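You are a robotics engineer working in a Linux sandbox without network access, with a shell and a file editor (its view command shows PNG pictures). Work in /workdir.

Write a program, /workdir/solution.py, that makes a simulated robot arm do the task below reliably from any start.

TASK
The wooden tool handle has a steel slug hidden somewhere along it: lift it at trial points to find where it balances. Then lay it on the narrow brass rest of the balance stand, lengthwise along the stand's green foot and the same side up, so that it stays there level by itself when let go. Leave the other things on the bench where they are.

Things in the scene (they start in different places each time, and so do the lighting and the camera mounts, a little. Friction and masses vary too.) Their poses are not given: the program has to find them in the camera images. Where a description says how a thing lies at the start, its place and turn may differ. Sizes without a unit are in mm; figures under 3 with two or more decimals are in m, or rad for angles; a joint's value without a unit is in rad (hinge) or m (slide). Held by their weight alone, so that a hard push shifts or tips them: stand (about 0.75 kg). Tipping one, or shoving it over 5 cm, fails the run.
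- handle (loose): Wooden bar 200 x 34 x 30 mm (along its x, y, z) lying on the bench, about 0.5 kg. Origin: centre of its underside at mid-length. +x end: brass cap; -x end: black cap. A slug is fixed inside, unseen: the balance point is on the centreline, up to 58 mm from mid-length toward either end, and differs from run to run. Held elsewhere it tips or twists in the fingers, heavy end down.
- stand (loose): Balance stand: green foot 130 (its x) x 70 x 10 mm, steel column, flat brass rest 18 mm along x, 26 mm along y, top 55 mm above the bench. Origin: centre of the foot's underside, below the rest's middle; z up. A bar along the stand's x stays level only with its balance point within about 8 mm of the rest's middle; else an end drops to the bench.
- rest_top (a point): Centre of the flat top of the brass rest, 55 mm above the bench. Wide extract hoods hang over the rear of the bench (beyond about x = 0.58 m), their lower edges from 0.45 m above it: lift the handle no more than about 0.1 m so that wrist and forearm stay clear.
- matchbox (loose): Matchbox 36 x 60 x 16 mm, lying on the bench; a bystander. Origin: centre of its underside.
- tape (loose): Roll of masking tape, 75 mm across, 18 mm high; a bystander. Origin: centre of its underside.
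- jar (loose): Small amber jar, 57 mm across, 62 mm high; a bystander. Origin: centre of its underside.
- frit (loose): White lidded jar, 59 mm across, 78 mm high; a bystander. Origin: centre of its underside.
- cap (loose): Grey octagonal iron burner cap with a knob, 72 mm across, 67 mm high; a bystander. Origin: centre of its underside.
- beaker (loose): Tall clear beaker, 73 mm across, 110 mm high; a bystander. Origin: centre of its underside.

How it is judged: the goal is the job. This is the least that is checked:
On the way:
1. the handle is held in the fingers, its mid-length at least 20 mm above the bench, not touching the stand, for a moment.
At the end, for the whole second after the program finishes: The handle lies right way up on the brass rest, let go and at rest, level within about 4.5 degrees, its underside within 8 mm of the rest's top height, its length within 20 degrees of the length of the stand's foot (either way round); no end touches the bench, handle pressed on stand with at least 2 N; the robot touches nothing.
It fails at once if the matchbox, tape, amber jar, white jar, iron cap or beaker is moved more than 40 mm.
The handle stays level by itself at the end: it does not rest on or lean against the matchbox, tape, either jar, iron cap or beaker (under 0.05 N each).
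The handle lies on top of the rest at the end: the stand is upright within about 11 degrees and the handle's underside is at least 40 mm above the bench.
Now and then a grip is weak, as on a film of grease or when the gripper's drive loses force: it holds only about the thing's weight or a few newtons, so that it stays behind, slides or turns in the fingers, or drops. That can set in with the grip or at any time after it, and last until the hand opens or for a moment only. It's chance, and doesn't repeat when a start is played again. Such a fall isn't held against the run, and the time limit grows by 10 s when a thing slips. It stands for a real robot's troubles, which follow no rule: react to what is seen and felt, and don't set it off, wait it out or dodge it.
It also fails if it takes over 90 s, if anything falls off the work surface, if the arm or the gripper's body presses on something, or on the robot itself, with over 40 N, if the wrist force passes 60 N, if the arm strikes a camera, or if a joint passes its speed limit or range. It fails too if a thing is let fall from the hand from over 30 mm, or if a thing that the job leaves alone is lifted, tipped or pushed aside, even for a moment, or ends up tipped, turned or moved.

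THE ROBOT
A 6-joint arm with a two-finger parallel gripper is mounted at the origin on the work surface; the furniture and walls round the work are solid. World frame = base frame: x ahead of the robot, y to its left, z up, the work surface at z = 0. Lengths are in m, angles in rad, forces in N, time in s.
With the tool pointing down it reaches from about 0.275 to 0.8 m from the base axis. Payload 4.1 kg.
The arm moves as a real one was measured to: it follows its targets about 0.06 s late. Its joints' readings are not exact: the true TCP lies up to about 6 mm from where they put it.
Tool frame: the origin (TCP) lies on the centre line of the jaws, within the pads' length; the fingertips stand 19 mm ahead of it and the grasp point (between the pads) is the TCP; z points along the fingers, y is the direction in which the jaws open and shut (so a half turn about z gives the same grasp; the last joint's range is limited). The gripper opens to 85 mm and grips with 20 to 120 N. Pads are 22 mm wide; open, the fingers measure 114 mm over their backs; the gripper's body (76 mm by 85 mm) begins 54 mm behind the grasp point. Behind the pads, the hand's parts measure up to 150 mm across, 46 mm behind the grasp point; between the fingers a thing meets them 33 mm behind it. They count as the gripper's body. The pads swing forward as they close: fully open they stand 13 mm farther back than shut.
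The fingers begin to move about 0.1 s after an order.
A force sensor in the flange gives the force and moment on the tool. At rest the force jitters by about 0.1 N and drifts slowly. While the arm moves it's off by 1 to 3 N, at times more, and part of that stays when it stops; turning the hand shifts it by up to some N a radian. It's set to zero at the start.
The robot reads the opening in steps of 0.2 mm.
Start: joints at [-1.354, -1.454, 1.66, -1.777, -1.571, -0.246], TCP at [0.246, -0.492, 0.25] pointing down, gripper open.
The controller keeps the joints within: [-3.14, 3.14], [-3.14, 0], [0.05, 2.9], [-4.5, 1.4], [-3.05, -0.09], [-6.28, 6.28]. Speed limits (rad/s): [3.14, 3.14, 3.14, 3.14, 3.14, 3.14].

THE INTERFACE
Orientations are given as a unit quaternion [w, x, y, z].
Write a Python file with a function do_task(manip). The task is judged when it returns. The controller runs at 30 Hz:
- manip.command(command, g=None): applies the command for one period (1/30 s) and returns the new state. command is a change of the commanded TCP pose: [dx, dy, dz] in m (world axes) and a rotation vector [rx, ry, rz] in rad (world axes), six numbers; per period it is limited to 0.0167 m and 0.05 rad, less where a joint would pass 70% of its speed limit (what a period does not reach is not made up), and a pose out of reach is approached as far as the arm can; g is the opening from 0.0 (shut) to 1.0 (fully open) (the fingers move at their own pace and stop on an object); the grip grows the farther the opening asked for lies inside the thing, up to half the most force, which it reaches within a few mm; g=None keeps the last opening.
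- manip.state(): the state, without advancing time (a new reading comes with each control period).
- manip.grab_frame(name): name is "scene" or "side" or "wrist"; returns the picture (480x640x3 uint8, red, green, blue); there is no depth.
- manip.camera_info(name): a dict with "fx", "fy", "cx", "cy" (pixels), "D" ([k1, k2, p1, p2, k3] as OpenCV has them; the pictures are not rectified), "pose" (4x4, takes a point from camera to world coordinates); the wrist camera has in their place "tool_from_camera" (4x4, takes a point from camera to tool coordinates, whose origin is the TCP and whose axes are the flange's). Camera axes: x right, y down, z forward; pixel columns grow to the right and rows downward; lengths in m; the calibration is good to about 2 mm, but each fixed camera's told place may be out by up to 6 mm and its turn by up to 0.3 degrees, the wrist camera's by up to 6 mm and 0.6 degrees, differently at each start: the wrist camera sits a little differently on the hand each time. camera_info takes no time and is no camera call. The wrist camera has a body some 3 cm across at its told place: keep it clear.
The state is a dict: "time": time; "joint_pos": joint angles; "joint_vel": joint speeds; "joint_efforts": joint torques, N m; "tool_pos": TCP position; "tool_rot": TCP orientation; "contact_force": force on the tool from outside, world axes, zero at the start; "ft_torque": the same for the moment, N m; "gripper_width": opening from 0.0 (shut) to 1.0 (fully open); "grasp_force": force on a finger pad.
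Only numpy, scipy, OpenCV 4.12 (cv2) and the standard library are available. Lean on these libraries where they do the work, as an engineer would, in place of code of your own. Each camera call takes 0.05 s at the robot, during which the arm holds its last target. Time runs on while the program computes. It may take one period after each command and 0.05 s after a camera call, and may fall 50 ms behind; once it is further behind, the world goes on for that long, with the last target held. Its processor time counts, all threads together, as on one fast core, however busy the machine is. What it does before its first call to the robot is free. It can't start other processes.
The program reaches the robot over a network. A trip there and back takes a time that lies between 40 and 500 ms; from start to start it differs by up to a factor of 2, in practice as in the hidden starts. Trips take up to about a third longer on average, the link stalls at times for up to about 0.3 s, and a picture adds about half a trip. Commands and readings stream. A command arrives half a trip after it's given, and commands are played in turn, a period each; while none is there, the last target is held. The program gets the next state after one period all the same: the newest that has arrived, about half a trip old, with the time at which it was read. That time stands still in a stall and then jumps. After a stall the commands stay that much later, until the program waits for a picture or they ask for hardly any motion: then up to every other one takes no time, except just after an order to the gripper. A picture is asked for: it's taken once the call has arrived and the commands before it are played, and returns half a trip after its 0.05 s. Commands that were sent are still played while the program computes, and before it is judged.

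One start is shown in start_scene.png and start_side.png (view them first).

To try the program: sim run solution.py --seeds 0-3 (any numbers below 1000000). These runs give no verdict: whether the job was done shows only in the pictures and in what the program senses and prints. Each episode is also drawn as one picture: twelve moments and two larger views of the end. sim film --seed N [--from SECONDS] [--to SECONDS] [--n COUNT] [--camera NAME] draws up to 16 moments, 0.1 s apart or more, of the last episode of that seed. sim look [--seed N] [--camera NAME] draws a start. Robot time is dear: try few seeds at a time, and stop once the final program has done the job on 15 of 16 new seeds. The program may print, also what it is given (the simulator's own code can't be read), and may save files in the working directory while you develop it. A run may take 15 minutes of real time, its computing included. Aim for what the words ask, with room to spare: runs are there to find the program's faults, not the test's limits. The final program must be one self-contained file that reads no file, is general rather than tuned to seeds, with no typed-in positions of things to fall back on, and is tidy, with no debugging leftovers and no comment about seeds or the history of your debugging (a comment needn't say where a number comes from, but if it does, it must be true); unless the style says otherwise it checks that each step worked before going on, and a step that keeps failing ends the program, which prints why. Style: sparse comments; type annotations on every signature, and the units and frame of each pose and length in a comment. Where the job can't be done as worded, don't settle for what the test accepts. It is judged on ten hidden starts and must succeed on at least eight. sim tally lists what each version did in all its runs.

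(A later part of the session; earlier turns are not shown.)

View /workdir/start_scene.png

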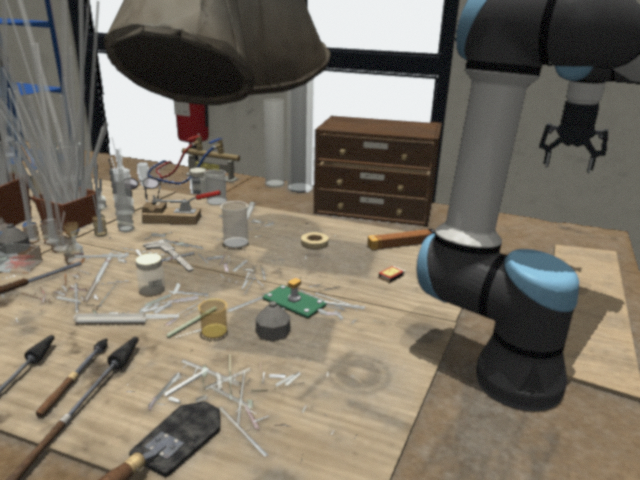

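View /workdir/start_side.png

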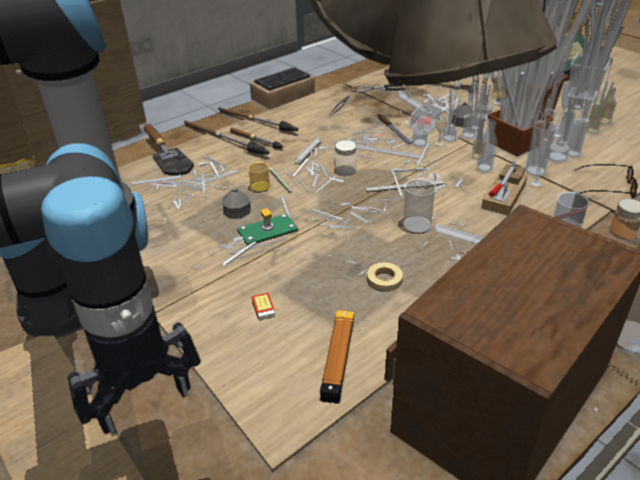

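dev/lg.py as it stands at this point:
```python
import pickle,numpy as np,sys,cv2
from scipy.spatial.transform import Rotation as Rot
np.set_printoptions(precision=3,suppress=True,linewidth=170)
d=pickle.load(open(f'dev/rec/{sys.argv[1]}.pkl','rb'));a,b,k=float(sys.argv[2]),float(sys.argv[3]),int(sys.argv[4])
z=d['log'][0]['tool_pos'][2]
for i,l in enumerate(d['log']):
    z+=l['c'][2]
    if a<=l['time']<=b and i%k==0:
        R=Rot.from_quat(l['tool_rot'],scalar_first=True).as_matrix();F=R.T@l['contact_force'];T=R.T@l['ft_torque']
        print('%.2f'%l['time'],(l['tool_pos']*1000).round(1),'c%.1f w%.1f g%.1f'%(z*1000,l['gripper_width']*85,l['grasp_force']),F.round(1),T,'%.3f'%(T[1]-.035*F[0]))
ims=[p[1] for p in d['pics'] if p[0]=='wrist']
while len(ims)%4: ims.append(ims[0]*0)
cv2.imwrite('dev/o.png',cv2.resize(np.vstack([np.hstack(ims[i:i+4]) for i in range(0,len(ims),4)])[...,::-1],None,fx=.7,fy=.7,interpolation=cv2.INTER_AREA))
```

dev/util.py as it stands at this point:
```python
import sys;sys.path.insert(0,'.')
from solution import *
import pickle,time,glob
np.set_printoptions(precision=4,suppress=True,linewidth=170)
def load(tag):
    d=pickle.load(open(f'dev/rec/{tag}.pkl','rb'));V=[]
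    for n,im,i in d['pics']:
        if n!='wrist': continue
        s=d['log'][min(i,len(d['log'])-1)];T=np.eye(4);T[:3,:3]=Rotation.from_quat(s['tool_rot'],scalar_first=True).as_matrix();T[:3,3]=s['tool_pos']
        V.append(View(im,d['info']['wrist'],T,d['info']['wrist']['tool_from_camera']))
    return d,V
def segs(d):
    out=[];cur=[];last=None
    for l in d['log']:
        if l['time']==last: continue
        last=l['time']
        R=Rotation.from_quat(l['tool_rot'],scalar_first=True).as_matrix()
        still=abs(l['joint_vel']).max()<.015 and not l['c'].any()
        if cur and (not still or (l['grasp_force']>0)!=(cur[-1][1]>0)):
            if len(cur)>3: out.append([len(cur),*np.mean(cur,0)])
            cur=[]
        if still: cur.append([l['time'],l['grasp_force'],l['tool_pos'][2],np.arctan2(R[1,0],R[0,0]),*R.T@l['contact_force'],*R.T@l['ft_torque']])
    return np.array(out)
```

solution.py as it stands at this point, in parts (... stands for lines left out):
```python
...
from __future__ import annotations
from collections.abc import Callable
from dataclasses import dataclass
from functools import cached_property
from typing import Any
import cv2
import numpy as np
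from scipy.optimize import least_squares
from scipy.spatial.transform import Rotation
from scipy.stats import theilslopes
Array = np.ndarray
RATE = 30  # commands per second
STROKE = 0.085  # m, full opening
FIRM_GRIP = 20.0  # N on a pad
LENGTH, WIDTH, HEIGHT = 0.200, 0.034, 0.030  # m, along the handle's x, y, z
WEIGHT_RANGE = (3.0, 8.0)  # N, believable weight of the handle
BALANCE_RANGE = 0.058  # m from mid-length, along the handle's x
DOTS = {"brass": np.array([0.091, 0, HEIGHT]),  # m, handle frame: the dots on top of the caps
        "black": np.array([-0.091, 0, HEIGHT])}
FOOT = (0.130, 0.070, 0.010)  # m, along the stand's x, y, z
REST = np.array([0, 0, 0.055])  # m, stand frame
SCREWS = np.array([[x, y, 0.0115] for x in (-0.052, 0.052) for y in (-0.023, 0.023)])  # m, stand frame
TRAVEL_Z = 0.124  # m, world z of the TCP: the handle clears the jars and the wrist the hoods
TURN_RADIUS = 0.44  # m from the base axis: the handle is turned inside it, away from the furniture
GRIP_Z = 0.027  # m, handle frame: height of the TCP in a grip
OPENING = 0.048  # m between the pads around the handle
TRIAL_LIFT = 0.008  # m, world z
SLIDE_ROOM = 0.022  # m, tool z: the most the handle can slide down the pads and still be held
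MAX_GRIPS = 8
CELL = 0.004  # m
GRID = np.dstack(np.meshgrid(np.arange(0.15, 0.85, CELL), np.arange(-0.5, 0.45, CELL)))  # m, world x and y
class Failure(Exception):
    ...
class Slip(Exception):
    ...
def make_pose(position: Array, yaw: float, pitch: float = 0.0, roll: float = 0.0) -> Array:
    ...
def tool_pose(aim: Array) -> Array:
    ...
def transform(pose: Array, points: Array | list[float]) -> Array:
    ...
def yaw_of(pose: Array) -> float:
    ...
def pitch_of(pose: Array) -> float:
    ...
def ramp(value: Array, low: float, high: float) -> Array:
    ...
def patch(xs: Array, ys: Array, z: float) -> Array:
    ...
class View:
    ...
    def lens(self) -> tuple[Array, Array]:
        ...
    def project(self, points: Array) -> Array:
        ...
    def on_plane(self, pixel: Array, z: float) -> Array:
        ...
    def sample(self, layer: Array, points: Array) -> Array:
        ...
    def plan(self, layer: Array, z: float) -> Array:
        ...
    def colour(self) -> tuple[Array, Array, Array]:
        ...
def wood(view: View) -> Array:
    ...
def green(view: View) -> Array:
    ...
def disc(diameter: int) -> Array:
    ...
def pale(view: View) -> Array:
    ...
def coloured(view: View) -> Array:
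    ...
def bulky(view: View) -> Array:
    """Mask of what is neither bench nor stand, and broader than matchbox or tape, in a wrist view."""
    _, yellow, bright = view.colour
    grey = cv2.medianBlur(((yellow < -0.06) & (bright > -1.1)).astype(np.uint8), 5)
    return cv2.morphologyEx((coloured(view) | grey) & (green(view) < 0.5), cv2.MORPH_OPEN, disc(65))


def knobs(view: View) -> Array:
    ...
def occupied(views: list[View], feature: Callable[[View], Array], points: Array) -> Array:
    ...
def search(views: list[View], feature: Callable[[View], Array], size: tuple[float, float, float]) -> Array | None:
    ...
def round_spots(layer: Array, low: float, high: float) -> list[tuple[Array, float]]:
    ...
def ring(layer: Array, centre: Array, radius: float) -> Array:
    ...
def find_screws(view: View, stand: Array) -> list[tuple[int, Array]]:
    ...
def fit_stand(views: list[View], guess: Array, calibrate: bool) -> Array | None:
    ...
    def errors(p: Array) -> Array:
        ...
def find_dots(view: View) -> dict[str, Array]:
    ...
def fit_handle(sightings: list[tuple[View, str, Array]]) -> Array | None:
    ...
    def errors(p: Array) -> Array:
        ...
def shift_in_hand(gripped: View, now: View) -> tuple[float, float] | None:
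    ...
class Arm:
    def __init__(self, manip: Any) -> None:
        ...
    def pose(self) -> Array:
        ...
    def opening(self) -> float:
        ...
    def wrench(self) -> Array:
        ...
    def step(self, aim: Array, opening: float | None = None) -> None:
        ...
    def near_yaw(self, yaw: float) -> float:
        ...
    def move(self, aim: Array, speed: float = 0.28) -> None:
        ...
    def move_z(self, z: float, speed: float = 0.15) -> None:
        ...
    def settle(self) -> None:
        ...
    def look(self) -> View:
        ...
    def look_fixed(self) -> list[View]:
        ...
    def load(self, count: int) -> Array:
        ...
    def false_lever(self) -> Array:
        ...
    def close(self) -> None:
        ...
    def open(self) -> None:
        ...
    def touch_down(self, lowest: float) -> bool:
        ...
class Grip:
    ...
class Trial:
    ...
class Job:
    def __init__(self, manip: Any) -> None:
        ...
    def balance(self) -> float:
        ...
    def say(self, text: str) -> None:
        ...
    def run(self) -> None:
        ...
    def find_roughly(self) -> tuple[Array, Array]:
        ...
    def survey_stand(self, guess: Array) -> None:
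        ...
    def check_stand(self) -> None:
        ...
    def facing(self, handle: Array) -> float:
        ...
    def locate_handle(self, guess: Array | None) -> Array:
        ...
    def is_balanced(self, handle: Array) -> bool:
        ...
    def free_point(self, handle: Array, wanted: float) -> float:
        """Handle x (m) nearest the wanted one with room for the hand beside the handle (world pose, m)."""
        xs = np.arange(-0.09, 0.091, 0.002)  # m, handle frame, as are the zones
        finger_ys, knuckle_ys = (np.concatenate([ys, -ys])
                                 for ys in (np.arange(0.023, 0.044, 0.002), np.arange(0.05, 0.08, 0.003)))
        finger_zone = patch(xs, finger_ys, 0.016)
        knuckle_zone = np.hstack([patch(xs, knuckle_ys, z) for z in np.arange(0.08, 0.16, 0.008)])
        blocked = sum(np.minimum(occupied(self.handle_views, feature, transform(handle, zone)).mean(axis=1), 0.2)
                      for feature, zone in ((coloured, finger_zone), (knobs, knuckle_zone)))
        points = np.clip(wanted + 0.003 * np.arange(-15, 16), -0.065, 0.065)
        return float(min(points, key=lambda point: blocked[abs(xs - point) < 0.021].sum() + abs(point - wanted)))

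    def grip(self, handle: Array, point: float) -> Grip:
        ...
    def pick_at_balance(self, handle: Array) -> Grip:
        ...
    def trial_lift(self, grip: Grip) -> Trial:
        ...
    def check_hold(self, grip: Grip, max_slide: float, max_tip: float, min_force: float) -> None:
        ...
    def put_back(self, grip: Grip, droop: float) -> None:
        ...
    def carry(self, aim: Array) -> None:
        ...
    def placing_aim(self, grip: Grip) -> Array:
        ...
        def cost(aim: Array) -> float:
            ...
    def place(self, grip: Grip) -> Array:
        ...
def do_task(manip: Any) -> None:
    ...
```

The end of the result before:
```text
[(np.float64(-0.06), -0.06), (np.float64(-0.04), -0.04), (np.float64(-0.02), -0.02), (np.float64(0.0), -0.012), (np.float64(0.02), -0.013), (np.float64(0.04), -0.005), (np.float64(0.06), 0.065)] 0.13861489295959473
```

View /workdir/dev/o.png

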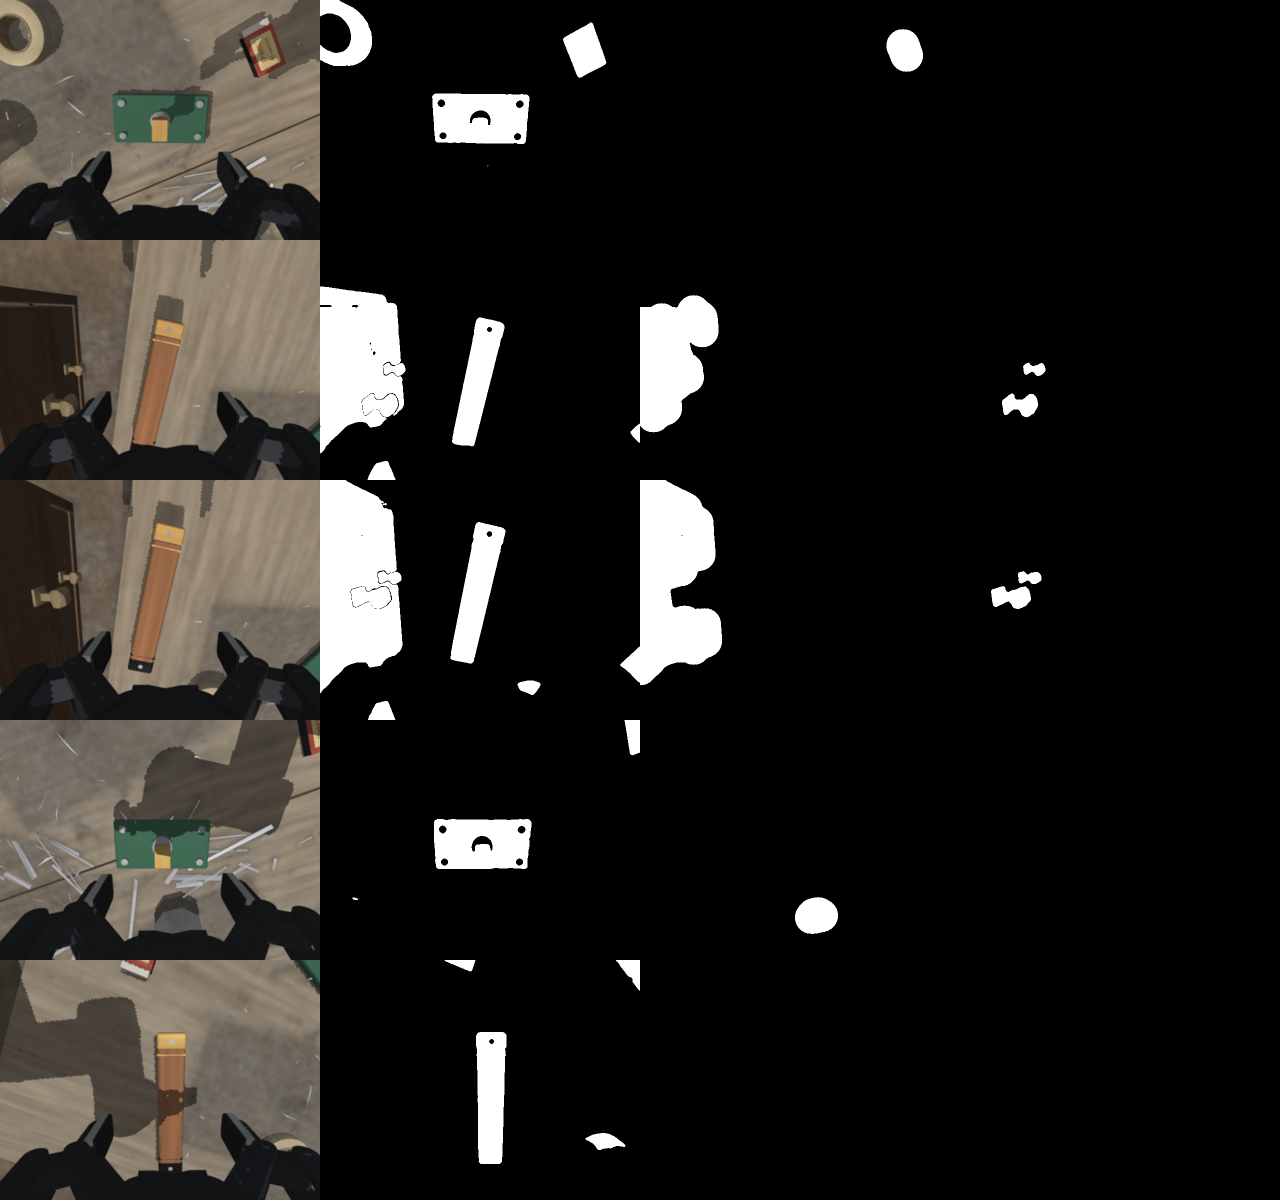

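```bash
cd /workdir; python3 - <<'E'
s=open('solution.py').read()
def rep(a,b):
    global s
    assert s.count(a)==1,(s.count(a),a)
    s=s.replace(a,b)
rep("    return cv2.morphologyEx((coloured(view) | grey) & (green(view) < 0.5), cv2.MORPH_OPEN, disc(65))","    mask = cv2.morphologyEx((coloured(view) | grey) & (green(view) < 0.5), cv2.MORPH_CLOSE, disc(5))\n    return cv2.morphologyEx(mask, cv2.MORPH_OPEN, disc(81))")
rep("points = np.clip(wanted + 0.003 * np.arange(-15, 16), -0.065, 0.065)","points = np.clip(wanted + 0.003 * np.arange(-22, 23), -0.068, 0.068)")
open('solution.py','w').write(s)
E
cat solution.py dev/rec_tail.py > dev/r.py; sim run dev/r.py --seeds 45,4,6,23
```

```text
seed 45: ran (40.23 s, 0.61 s of it while the program computed)
  peaks (forces smoothed over 0.04 s; joint_speed as a share of its limit): {'wrist_N': 6.45, 'joint_speed': 0.39}
  printed:
    tag 182805
      7.3 s  stand at [ 4.988e-01  2.430e-02 -4.000e-04] m, yaw 0.093 rad
      9.9 s  handle at [ 0.6141 -0.2485 -0.0015] m, yaw -2.626 rad, pitch -0.020 rad
     15.3 s  lifted at -9.0 mm: 5.73 N, balances at 18.1 mm
     23.1 s  lifted at -8.9 mm: 5.41 N, balances at 18.1 mm
     35.4 s  touched the rest -1.3 mm from its expected height
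     38.9 s  handle at [0.4804 0.023  0.0529] m, yaw 0.090 rad, pitch -0.017 rad
     38.9 s  the rest is at [18.6 -0.4  1.4] mm in the handle's frame
     38.9 s  done: the handle lies level on the rest
seed 4: ran (40.2 s, 0.77 s of it while the program computed)
  peaks (forces smoothed over 0.04 s; joint_speed as a share of its limit): {'wrist_N': 9.88, 'joint_speed': 0.51}
  printed:
    tag 479677
      7.5 s  stand at [ 0.4992 -0.0045 -0.0017] m, yaw -0.236 rad
     10.1 s  handle at [ 0.6399 -0.2215 -0.0061] m, yaw 0.847 rad, pitch -0.050 rad
     15.4 s  lifted at 0.0 mm: 6.03 N, balances at 5.2 mm
     22.9 s  lifted at 5.2 mm: 5.65 N, balances at 4.4 mm
     35.0 s  touched the rest -4.7 mm from its expected height
     38.8 s  handle at [ 0.4942 -0.0036  0.0513] m, yaw -0.238 rad, pitch 0.016 rad
     38.8 s  the rest is at [5.1 0.3 2.1] mm in the handle's frame
     38.8 s  done: the handle lies level on the rest
seed 6: ran (67.08 s, 0.76 s of it while the program computed)
  peaks (forces smoothed over 0.04 s; joint_speed as a share of its limit): {'wrist_N': 12.87, 'joint_speed': 0.39}
  printed:
    tag 728111
      8.6 s  stand at [0.4777 0.1751 0.0028] m, yaw -0.115 rad
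     12.0 s  handle at [ 0.4451 -0.1419 -0.0008] m, yaw -0.816 rad, pitch -0.032 rad
     18.1 s  lifted at 0.0 mm: 5.00 N, balances at -33.4 mm
     37.6 s  slip: the handle slid 7.5 mm and tipped 0.00 rad in a grip of 41 N
     41.5 s  handle at [ 0.4425 -0.1405 -0.0012] m, yaw -0.816 rad, pitch -0.032 rad
     47.4 s  lifted at -33.4 mm: 4.97 N, balances at -36.4 mm
     61.4 s  touched the rest -3.5 mm from its expected height
     65.6 s  handle at [0.4415 0.1797 0.0558] m, yaw 3.024 rad, pitch 0.013 rad
     65.6 s  the rest is at [-36.6   0.4   1.6] mm in the handle's frame
     65.6 s  done: the handle lies level on the rest
seed 23: ran (42.52 s, 0.87 s of it while the program computed)
  peaks (forces smoothed over 0.04 s; joint_speed as a share of its limit): {'wrist_N': 7.48, 'joint_speed': 0.44}
  printed:
    tag 750265
      8.1 s  stand at [0.4159 0.2141 0.0031] m, yaw -0.211 rad
     11.4 s  handle at [ 0.5732 -0.2198 -0.0023] m, yaw 0.861 rad, pitch -0.066 rad
     16.8 s  lifted at 0.0 mm: 5.18 N, balances at -4.9 mm
     24.3 s  lifted at -4.9 mm: 5.64 N, balances at -4.9 mm
     36.9 s  touched the rest -5.4 mm from its expected height
     41.0 s  handle at [0.4199 0.2128 0.0565] m, yaw -0.211 rad, pitch 0.016 rad
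     41.0 s  the rest is at [-4.1  0.5  1.5] mm in the handle's frame
     41.0 s  done: the handle lies level on the rest
seed 4 drawn, picture: /workdir/pics/film_9_4.png
seed 6 drawn, picture: /workdir/pics/film_9_6.png
seed 23 drawn, picture: /workdir/pics/film_9_23.png
seed 45 drawn, picture: /workdir/pics/film_9_45.png
4 run
```

View /workdir/pics/film_9_23.png

```bash
cd /workdir; python3 dev/lg.py 728111 21 38 6; cat > dev/t6.py <<'E'
from util import *
for tag,g in (('750265',(.4159,.2141,-.21)),('479677',(.4992,-.0045,-.236)),('728111',(.4777,.1751,-.115)),('182805',(.4988,.0243,.093)),('880245',(.4803,.1233,.2))):
    d,V=load(tag)
    S=fit_stand(V[:3],make_pose([g[0],g[1],0],g[2]),True)
    D=np.linalg.inv(d['info']['wrist']['tool_from_camera'])@V[0].camera
    print(tag,'cam',D[:3,3],Rotation.from_matrix(D[:3,:3]).as_rotvec(),'tilt',S[:2,2],'fx',d['info']['wrist']['fx'],d['info']['wrist']['D'][0])
    print(' res',np.abs([v.project(transform(S,SCREWS[i]))-p for v in V[:3] for i,p in find_screws(v,S)]).max())
    for v in V: v.camera=V[0].camera
    for v in V[3:6]+V[-3:]: print('  ',v.mount[:3,3],{c:(p.round(1),v.on_plane(p,.03)[:2]) for c,p in find_dots(v).items()})
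E
python3 dev/t6.py
```

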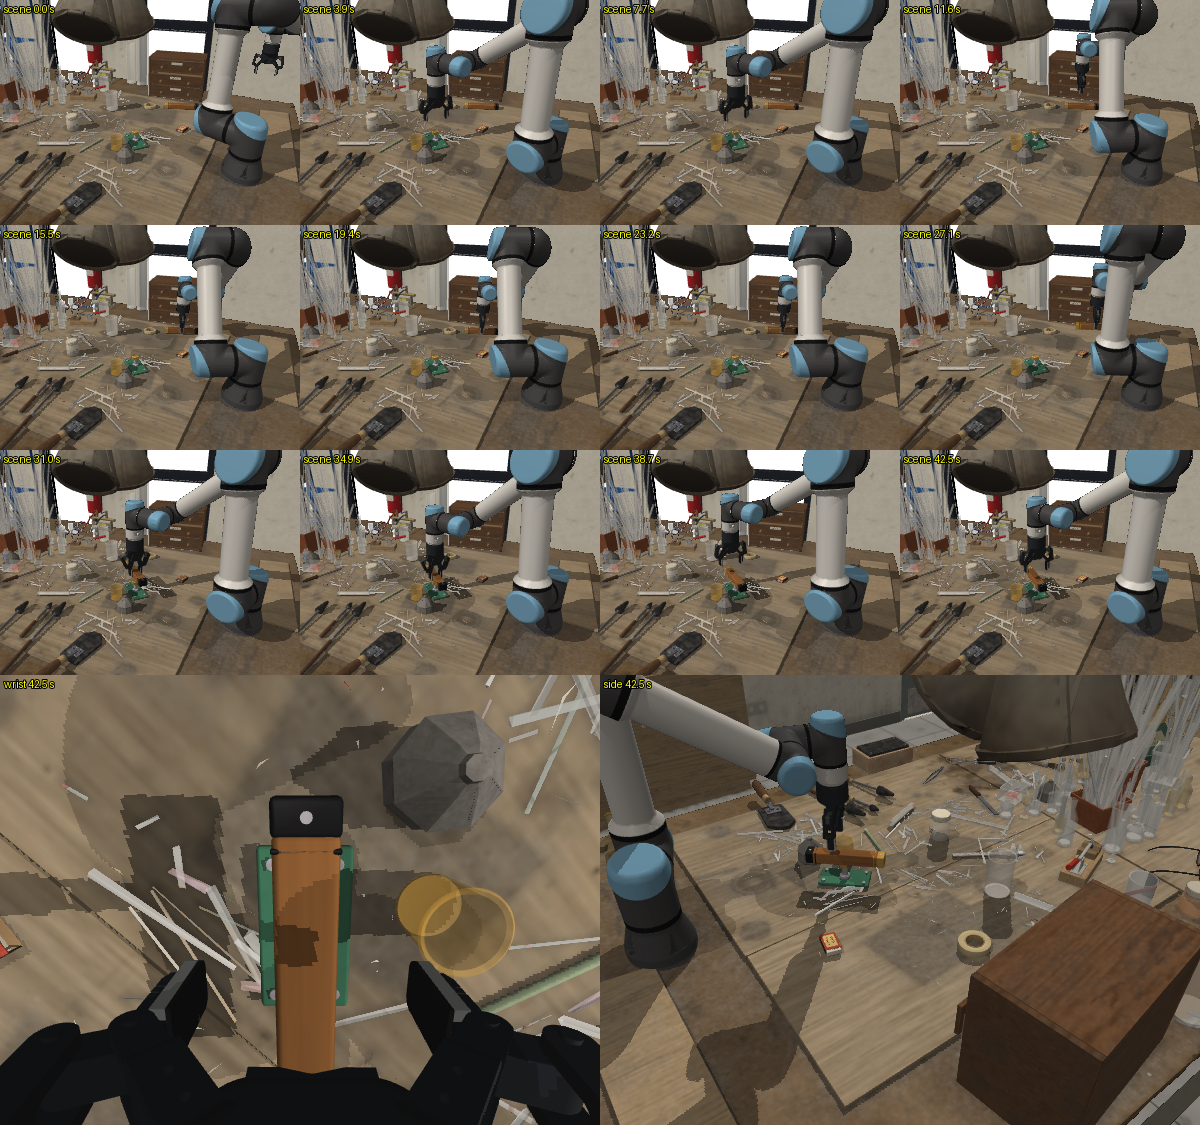

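```text
21.03 [ 445.1 -141.9   26.5] c26.4 w32.8 g61.9 [-4.4 -6.4 -0.6] [ 0.105 -0.231  0.249] -0.076
21.26 [ 445.  -141.9   26.4] c26.4 w35.9 g0.0 [-3.8 -6.1 -0.3] [ 0.185 -0.098  0.266] 0.035
21.45 [ 445.1 -141.9   26.4] c26.4 w46.2 g0.0 [-3.9 -6.4 -0.4] [ 0.184 -0.123  0.265] 0.013
21.65 [ 445.1 -141.9   26.4] c41.3 w48.0 g0.0 [-4.  -6.4 -0.2] [ 0.162 -0.137  0.259] 0.001
21.84 [ 444.8 -141.7   34.6] c56.2 w48.0 g0.0 [-3.7 -6.   0.6] [ 0.204 -0.11   0.253] 0.020
22.06 [ 445.3 -142.    56.2] c56.2 w48.0 g0.0 [-3.8 -6.5 -0.5] [ 0.204 -0.124  0.252] 0.008
22.25 [ 438.9 -135.3   56.2] c56.2 w48.0 g0.0 [-5.  -6.3  0.1] [ 0.198 -0.224  0.253] -0.049
22.45 [ 423.1 -118.5   56.1] c56.2 w48.0 g0.0 [-2.7 -6.6  0.3] [0.202 0.037 0.261] 0.131
22.66 [ 422.2 -117.5   56.2] c54.7 w48.0 g0.0 [-3.7 -6.6  0.3] [ 0.207 -0.107  0.234] 0.024
22.86 [ 422.3 -117.6   55.5] c41.2 w48.0 g0.0 [-3.7 -6.2 -0.2] [ 0.202 -0.083  0.231] 0.045
23.06 [ 422.2 -117.6   43.5] c27.6 w48.0 g0.0 [-3.9 -6.7 -0.2] [ 0.183 -0.121  0.259] 0.017
23.24 [ 422.1 -117.5   30.1] c26.2 w48.0 g0.0 [-4.2 -6.7  0.2] [ 0.193 -0.109  0.27 ] 0.038
23.42 [ 422.1 -117.5   26. ] c26.2 w48.0 g0.0 [-3.9 -6.7 -0.2] [ 0.184 -0.157  0.246] -0.021
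23.65 [ 422.2 -117.5   26.1] c26.2 w48.0 g0.0 [-3.9 -6.7 -0.2] [ 0.195 -0.117  0.26 ] 0.021
23.85 [ 422.2 -117.6   26.2] c26.2 w48.0 g0.0 [-4.1 -6.7 -0.5] [ 0.191 -0.128  0.257] 0.014
24.05 [ 422.2 -117.6   26.2] c26.2 w48.0 g0.0 [-4.  -6.7 -0.3] [ 0.188 -0.129  0.265] 0.013
24.25 [ 422.2 -117.6   26.2] c26.2 w48.0 g0.0 [-3.9 -6.6 -0.3] [ 0.203 -0.116  0.268] 0.020
24.44 [ 422.2 -117.6   26.2] c26.2 w48.0 g0.0 [-4.  -6.8 -0.2] [ 0.181 -0.127  0.248] 0.012
24.65 [ 422.5 -117.7   26.4] c26.2 w32.8 g62.0 [-4.3 -5.8 -4.7] [ 0.007 -0.111  0.246] 0.038
25.14 [ 422.5 -117.7   26.4] c26.2 w32.8 g62.2 [-4.  -5.9 -4.7] [ 0.06  -0.113  0.271] 0.027
25.34 [ 422.4 -117.7   26.3] c28.2 w33.1 g40.9 [-4.8 -5.9 -2.5] [ 0.053 -0.307  0.256] -0.140
25.55 [ 422.  -117.4   28.1] c33.5 w33.1 g38.1 [-4.2 -6.   3.3] [ 0.177 -0.117  0.257] 0.030
25.74 [ 422.1 -117.5   33.2] c34.2 w33.1 g32.0 [-3.5 -6.7  2.5] [ 0.288 -0.113  0.264] 0.010
25.94 [ 422.1 -117.5   34. ] c34.2 w32.9 g40.6 [-4.4 -6.5  2.5] [ 0.201 -0.213  0.276] -0.060
26.12 [ 422.1 -117.5   34. ] c34.2 w32.9 g40.6 [-4.1 -6.3  2.3] [ 0.191 -0.179  0.24 ] -0.035
26.34 [ 422.1 -117.5   34. ] c34.2 w32.9 g40.6 [-4.2 -6.5  2.2] [ 0.211 -0.174  0.248] -0.026
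26.55 [ 422.1 -117.5   34. ] c34.2 w32.9 g40.6 [-4.  -6.4  2.1] [ 0.213 -0.183  0.249] -0.042
26.75 [ 422.1 -117.5   34. ] c34.2 w32.9 g40.6 [-4.2 -6.6  2.1] [ 0.211 -0.181  0.245] -0.035
27.23 [ 422.1 -117.5   34.1] c34.2 w32.9 g40.6 [-4.2 -6.5  2.4] [ 0.202 -0.18   0.264] -0.032
27.41 [ 422.1 -117.5   34. ] c33.3 w32.9 g40.6 [-4.2 -6.6  2.1] [ 0.2   -0.179  0.266] -0.031
27.62 [ 422.3 -117.7   33.5] c33.8 w32.9 g42.1 [-3.4 -7.  -4.5] [0.378 0.068 0.251] 0.186
27.82 [ 422.1 -117.5   33.7] c33.8 w32.9 g40.9 [-4.1 -6.6  2.8] [ 0.169 -0.206  0.263] -0.064
28.02 [ 422.1 -117.5   33.7] c33.4 w32.9 g41.0 [-4.  -6.4  2.1] [ 0.181 -0.169  0.26 ] -0.029
28.22 [ 422.2 -117.6   33.6] c33.6 w32.9 g41.9 [-2.4 -6.9 -4.4] [0.354 0.26  0.263] 0.342
28.41 [ 422.2 -117.6   33.2] c33.6 w32.9 g41.6 [-3.7 -6.1  3.1] [ 0.176 -0.145  0.256] -0.014
28.62 [ 422.1 -117.5   33.5] c33.6 w32.9 g41.3 [-3.9 -6.3  2.6] [ 0.192 -0.163  0.259] -0.026
28.82 [ 422.1 -117.5   33.5] c32.7 w32.9 g41.4 [-3.8 -6.2  2.4] [ 0.207 -0.183  0.237] -0.051
29.02 [ 422.3 -117.7   32.9] c33.4 w32.9 g43.0 [-2.7 -7.  -4.1] [0.384 0.09  0.25 ] 0.186
29.22 [ 422.1 -117.5   33.2] c33.4 w32.9 g41.7 [-4.3 -6.5  2.9] [ 0.185 -0.222  0.261] -0.070
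29.43 [ 422.1 -117.5   33.2] c32.5 w32.9 g41.7 [-4.1 -6.6  2.5] [ 0.194 -0.179  0.264] -0.036
29.62 [ 422.3 -117.7   32.7] c33.1 w32.9 g43.3 [-3.4 -6.8 -4.2] [0.388 0.052 0.259] 0.171
29.77 [ 422.1 -117.5   32.9] c33.1 w32.9 g40.3 [-4.2 -6.6  3.1] [ 0.199 -0.195  0.249] -0.047
30.02 [ 422.1 -117.5   33. ] c32.7 w32.9 g40.3 [-4.2 -6.4  2.2] [ 0.184 -0.177  0.259] -0.030
30.23 [ 422.2 -117.6   32.8] c32.8 w32.9 g41.3 [-2.5 -7.4 -4.4] [0.391 0.197 0.27 ] 0.284
30.38 [ 422.3 -117.6   32.4] c32.8 w32.9 g40.8 [-5.5 -6.7  1.9] [ 0.15  -0.445  0.264] -0.251
30.60 [ 422.1 -117.5   32.7] c32.8 w32.9 g40.3 [-3.8 -6.4  2.1] [ 0.172 -0.18   0.264] -0.047
30.82 [ 422.1 -117.5   32.7] c31.9 w32.9 g40.3 [-4.1 -6.5  2.2] [ 0.205 -0.181  0.259] -0.037
31.02 [ 422.3 -117.7   32.1] c32.2 w32.9 g41.9 [-3.  -7.  -4.6] [0.367 0.068 0.229] 0.173
31.23 [ 422.2 -117.6   32.1] c32.2 w32.9 g40.1 [-4.  -6.6  1.9] [ 0.185 -0.246  0.243] -0.105
31.42 [ 422.2 -117.5   32.1] c32.2 w32.9 g40.2 [-4.  -6.4  0.9] [ 0.174 -0.252  0.239] -0.112
31.61 [ 422.2 -117.6   32.1] c31.4 w32.9 g40.8 [-2.  -7.2 -4.3] [0.335 0.275 0.264] 0.344
31.82 [ 422.2 -117.6   31.7] c32.0 w32.9 g40.8 [-3.7 -6.9  3.2] [ 0.199 -0.145  0.255] -0.016
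32.00 [ 422.1 -117.5   31.9] c32.0 w32.9 g40.5 [-3.8 -6.5  2.4] [ 0.183 -0.181  0.246] -0.048
32.20 [ 422.1 -117.5   31.9] c31.1 w32.9 g40.5 [-3.9 -6.5  2.1] [ 0.189 -0.153  0.258] -0.017
32.42 [ 422.3 -117.7   31.3] c31.7 w32.9 g42.1 [-2.8 -7.3 -4.7] [0.365 0.068 0.269] 0.167
32.61 [ 422.1 -117.5   31.6] c31.7 w32.9 g39.8 [-4.1 -6.3  2.6] [ 0.174 -0.204  0.245] -0.061
32.82 [ 422.1 -117.5   31.6] c30.9 w32.9 g39.9 [-3.8 -6.4  2. ] [ 0.176 -0.177  0.261] -0.045
33.02 [ 422.3 -117.6   31.3] c31.4 w32.9 g41.1 [-2.6 -7.1 -4.5] [0.379 0.073 0.247] 0.165
33.23 [ 422.1 -117.5   31.2] c31.4 w32.9 g40.4 [-3.8 -6.6  2.8] [ 0.2   -0.158  0.258] -0.024
33.42 [ 422.1 -117.5   31.3] c31.4 w32.9 g40.4 [-3.9 -6.7  2. ] [ 0.176 -0.19   0.261] -0.053
33.62 [ 422.1 -117.5   31.3] c30.5 w32.9 g40.4 [-4.  -6.7  2.2] [ 0.176 -0.145  0.266] -0.006
33.81 [ 422.3 -117.7   30.7] c31.1 w32.9 g41.9 [-3.1 -7.4 -4.9] [0.362 0.087 0.255] 0.194
34.02 [ 422.1 -117.5   31. ] c31.1 w32.9 g40.7 [-3.9 -6.3  2. ] [ 0.165 -0.204  0.23 ] -0.068
34.22 [ 422.1 -117.5   31. ] c30.3 w32.9 g40.8 [-3.9 -6.3  1.7] [ 0.176 -0.163  0.241] -0.027
34.41 [ 422.2 -117.6   30.8] c30.8 w32.9 g41.7 [-2.4 -6.7 -4.9] [0.357 0.238 0.272] 0.321
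34.62 [ 422.1 -117.5   30.5] c30.8 w32.9 g39.8 [-3.9 -6.2  2.5] [ 0.174 -0.153  0.254] -0.015
34.80 [ 422.1 -117.5   30.7] c30.8 w32.9 g39.7 [-3.9 -6.2  2.2] [ 0.182 -0.178  0.243] -0.040
35.02 [ 422.1 -117.5   30.7] c29.9 w32.9 g39.7 [-4.  -6.5  1.9] [ 0.183 -0.183  0.252] -0.044
35.23 [ 422.3 -117.7   30.1] c30.6 w32.9 g41.3 [-2.8 -7.1 -4.4] [0.378 0.098 0.231] 0.196
35.42 [ 422.1 -117.5   30.4] c30.6 w32.9 g40.0 [-3.9 -6.5  2.5] [ 0.18  -0.188  0.241] -0.052
35.62 [ 422.1 -117.5   30.4] c29.7 w32.9 g40.0 [-4.  -6.3  2.2] [ 0.176 -0.171  0.243] -0.032
35.82 [ 422.3 -117.7   29.9] c30.2 w32.9 g41.5 [-3.  -7.  -4.1] [0.371 0.043 0.249] 0.150
36.02 [ 422.1 -117.5   30. ] c30.2 w32.9 g40.5 [-3.9 -6.4  3. ] [ 0.175 -0.162  0.24 ] -0.027
36.22 [ 422.1 -117.5   30. ] c30.2 w32.9 g40.5 [-3.8 -6.3  2.1] [ 0.193 -0.163  0.254] -0.029
36.40 [ 422.1 -117.5   30.1] c29.3 w32.9 g40.5 [-3.9 -6.2  2.3] [ 0.171 -0.169  0.261] -0.034
36.62 [ 422.3 -117.7   29.4] c29.3 w32.9 g42.1 [-3.  -7.1 -4.5] [0.389 0.105 0.258] 0.209
36.82 [ 422.3 -117.7   29.5] c29.4 w32.9 g42.1 [-2.9 -7.1 -4.4] [0.381 0.129 0.234] 0.232
37.00 [ 422.3 -117.7   29.5] c29.4 w32.9 g40.8 [-4.3 -6.4 -1.5] [ 0.267 -0.27   0.244] -0.121
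37.23 [ 422.3 -117.7   29.5] c29.4 w32.9 g40.7 [-4.3 -6.5 -1.7] [ 0.25  -0.274  0.243] -0.123
37.42 [ 422.2 -117.6   29.4] c29.4 w36.7 g0.0 [-3.6 -6.7  0.2] [ 0.181 -0.101  0.269] 0.027
37.62 [ 422.2 -117.6   29.4] c29.4 w47.9 g0.0 [-3.5 -6.6  0.1] [ 0.194 -0.112  0.266] 0.012
37.83 [ 422.2 -117.5   29.4] c41.2 w48.0 g0.0 [-3.7 -6.5  0.2] [ 0.186 -0.099  0.25 ] 0.029
750265 cam [-0.0003 -0.0017  0.0023] [ 0.0034 -0.0029 -0.0007] tilt [ 0.0015 -0.0004] fx 362.2044666350896 -0.020104750303461146
 res 0.08792067920484214
   [ 0.5935 -0.1684  0.124 ] {'brass': (array([289.5, 304.9]), array([ 0.6325, -0.1512]))}
   [ 0.5735 -0.203   0.124 ] {'brass': (array([291.6, 359.3]), array([ 0.6325, -0.1504])), 'black': (array([344.8,  73.1]), array([ 0.5138, -0.2893]))}
   [ 0.5734 -0.2199  0.025 ] {'black': (array([333. ,  62.5]), array([ 0.5137, -0.2897]))}
   [0.4746 0.2015 0.124 ] {'brass': (array([328.6, 355.9]), array([0.5454, 0.1867]))}
   [0.4354 0.2099 0.124 ] {'black': (array([329.6,  43.2]), array([0.3186, 0.2351]))}
   [0.3963 0.2183 0.124 ] {'black': (array([330. , 147.8]), array([0.3332, 0.2325]))}
479677 cam [ 0.      0.0014 -0.0013] [0.0002 0.0006 0.0002] tilt [ 0.0007 -0.0003] fx 362.2044666350896 -0.020104750303461146
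 res 0.06351162483133521
   [ 0.6828 -0.1751  0.124 ] {'brass': (array([328.5, 285.6]), array([ 0.6989, -0.1553]))}
   [ 0.656  -0.2049  0.124 ] {'brass': (array([329.3, 339.4]), array([ 0.6982, -0.1551])), 'black': (array([327. ,  51.8]), array([ 0.5802, -0.2892]))}
   [ 0.64   -0.2216  0.0211] {'black': (array([330.5,  59. ]), array([ 0.5803, -0.2894]))}
   [ 0.548  -0.0162  0.124 ] {'brass': (array([326.6, 341.7]), array([ 0.6132, -0.0318]))}
   [ 0.5091 -0.0069  0.124 ] {'black': (array([327.5,  43.4]), array([0.3949, 0.0208]))}
   [0.4703 0.0025 0.124 ] {'black': (array([328.8, 142.5]), array([0.4074, 0.0187]))}
728111 cam [-0.0016 -0.0006  0.0026] [0.0024 0.0004 0.0005] tilt [0.0004 0.0002] fx 362.2044666350896 -0.020104750303461146
 res 0.06998217970692622
   [ 0.4988 -0.1969  0.124 ] {'brass': (array([326.9, 273.5]), array([ 0.507 , -0.2082]))}
   [ 0.4721 -0.1672  0.124 ] {'brass': (array([327.7, 330.3]), array([ 0.5077, -0.2081])), 'black': (array([320.7,  23.3]), array([ 0.3828, -0.0757]))}
   [ 0.4453 -0.142   0.0264] {'black': (array([338.3,  63.5]), array([ 0.3838, -0.0757]))}
   [0.3874 0.1856 0.124 ] {'brass': (array([329.7, 355.2]), array([0.3146, 0.1934]))}
   [0.4272 0.181  0.124 ] {'black': (array([331.8,  43.7]), array([0.5441, 0.1666]))}
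   [0.4669 0.1764 0.124 ] {'black': (array([332.5, 147.6]), array([0.5297, 0.1675]))}
182805 cam [ 0.0004 -0.0026 -0.001 ] [ 0.001  -0.0021 -0.0007] tilt [ 0.0013 -0.    ] fx 362.2044666350896 -0.020104750303461146
 res 0.1383309670984545
   [ 0.6309 -0.2152  0.124 ] {'brass': (array([338.4,  39.7]), array([ 0.5355, -0.2933])), 'black': (array([278., 329.]), array([ 0.6919, -0.2046]))}
   [ 0.6012 -0.242   0.124 ] {'brass': (array([338.4, 117. ]), array([ 0.5353, -0.2929])), 'black': (array([280.6, 379.5]), array([ 0.6916, -0.2043]))}
   [ 0.622  -0.2441  0.0258] {'brass': (array([329.6,  42.9]), array([ 0.5358, -0.2935]))}
   [0.4261 0.0175 0.124 ] {'black': (array([326.3, 352.6]), array([0.3557, 0.0112]))}
   [0.466  0.0212 0.124 ] {'brass': (array([328.1,  54.1]), array([0.5814, 0.0318]))}
   [0.5058 0.025  0.124 ] {'brass': (array([328.9, 153.5]), array([0.5682, 0.0299]))}
880245 cam [-0.0017 -0.0027  0.0006] [0.0039 0.0031 0.0012] tilt [ 0.0004 -0.0001] fx 362.2044666350896 -0.020104750303461146
 res 0.16061526204993015
   [ 0.4738 -0.1363  0.124 ] {'brass': (array([342.8, 162.6]), array([ 0.4319, -0.0958])), 'black': (array([340.4, 417.3]), array([ 0.5784, -0.2011]))}
   [ 0.5062 -0.1598  0.124 ] {'brass': (array([342.6,  89.1]), array([ 0.4313, -0.0962])), 'black': (array([340.4, 369.9]), array([ 0.5781, -0.2016]))}
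   [ 0.5053 -0.149   0.0272] {'brass': (array([337.3,  76.3]), array([ 0.4325, -0.0961]))}
   [0.4777 0.1228 0.1236] {'brass': (array([336. , 224.5]), array([0.4985, 0.1226])), 'black': (array([468.3, 439.3]), array([ 0.3584, -0.0084]))}
   [0.4526 0.1175 0.124 ] {'brass': (array([331.5, 143.1]), array([0.5202, 0.1301]))}
   [0.4134 0.1094 0.124 ] {'brass': (array([330.6,  40.3]), array([0.5337, 0.1337])), 'black': (array([329.5, 414.5]), array([0.2959, 0.0839]))}
```

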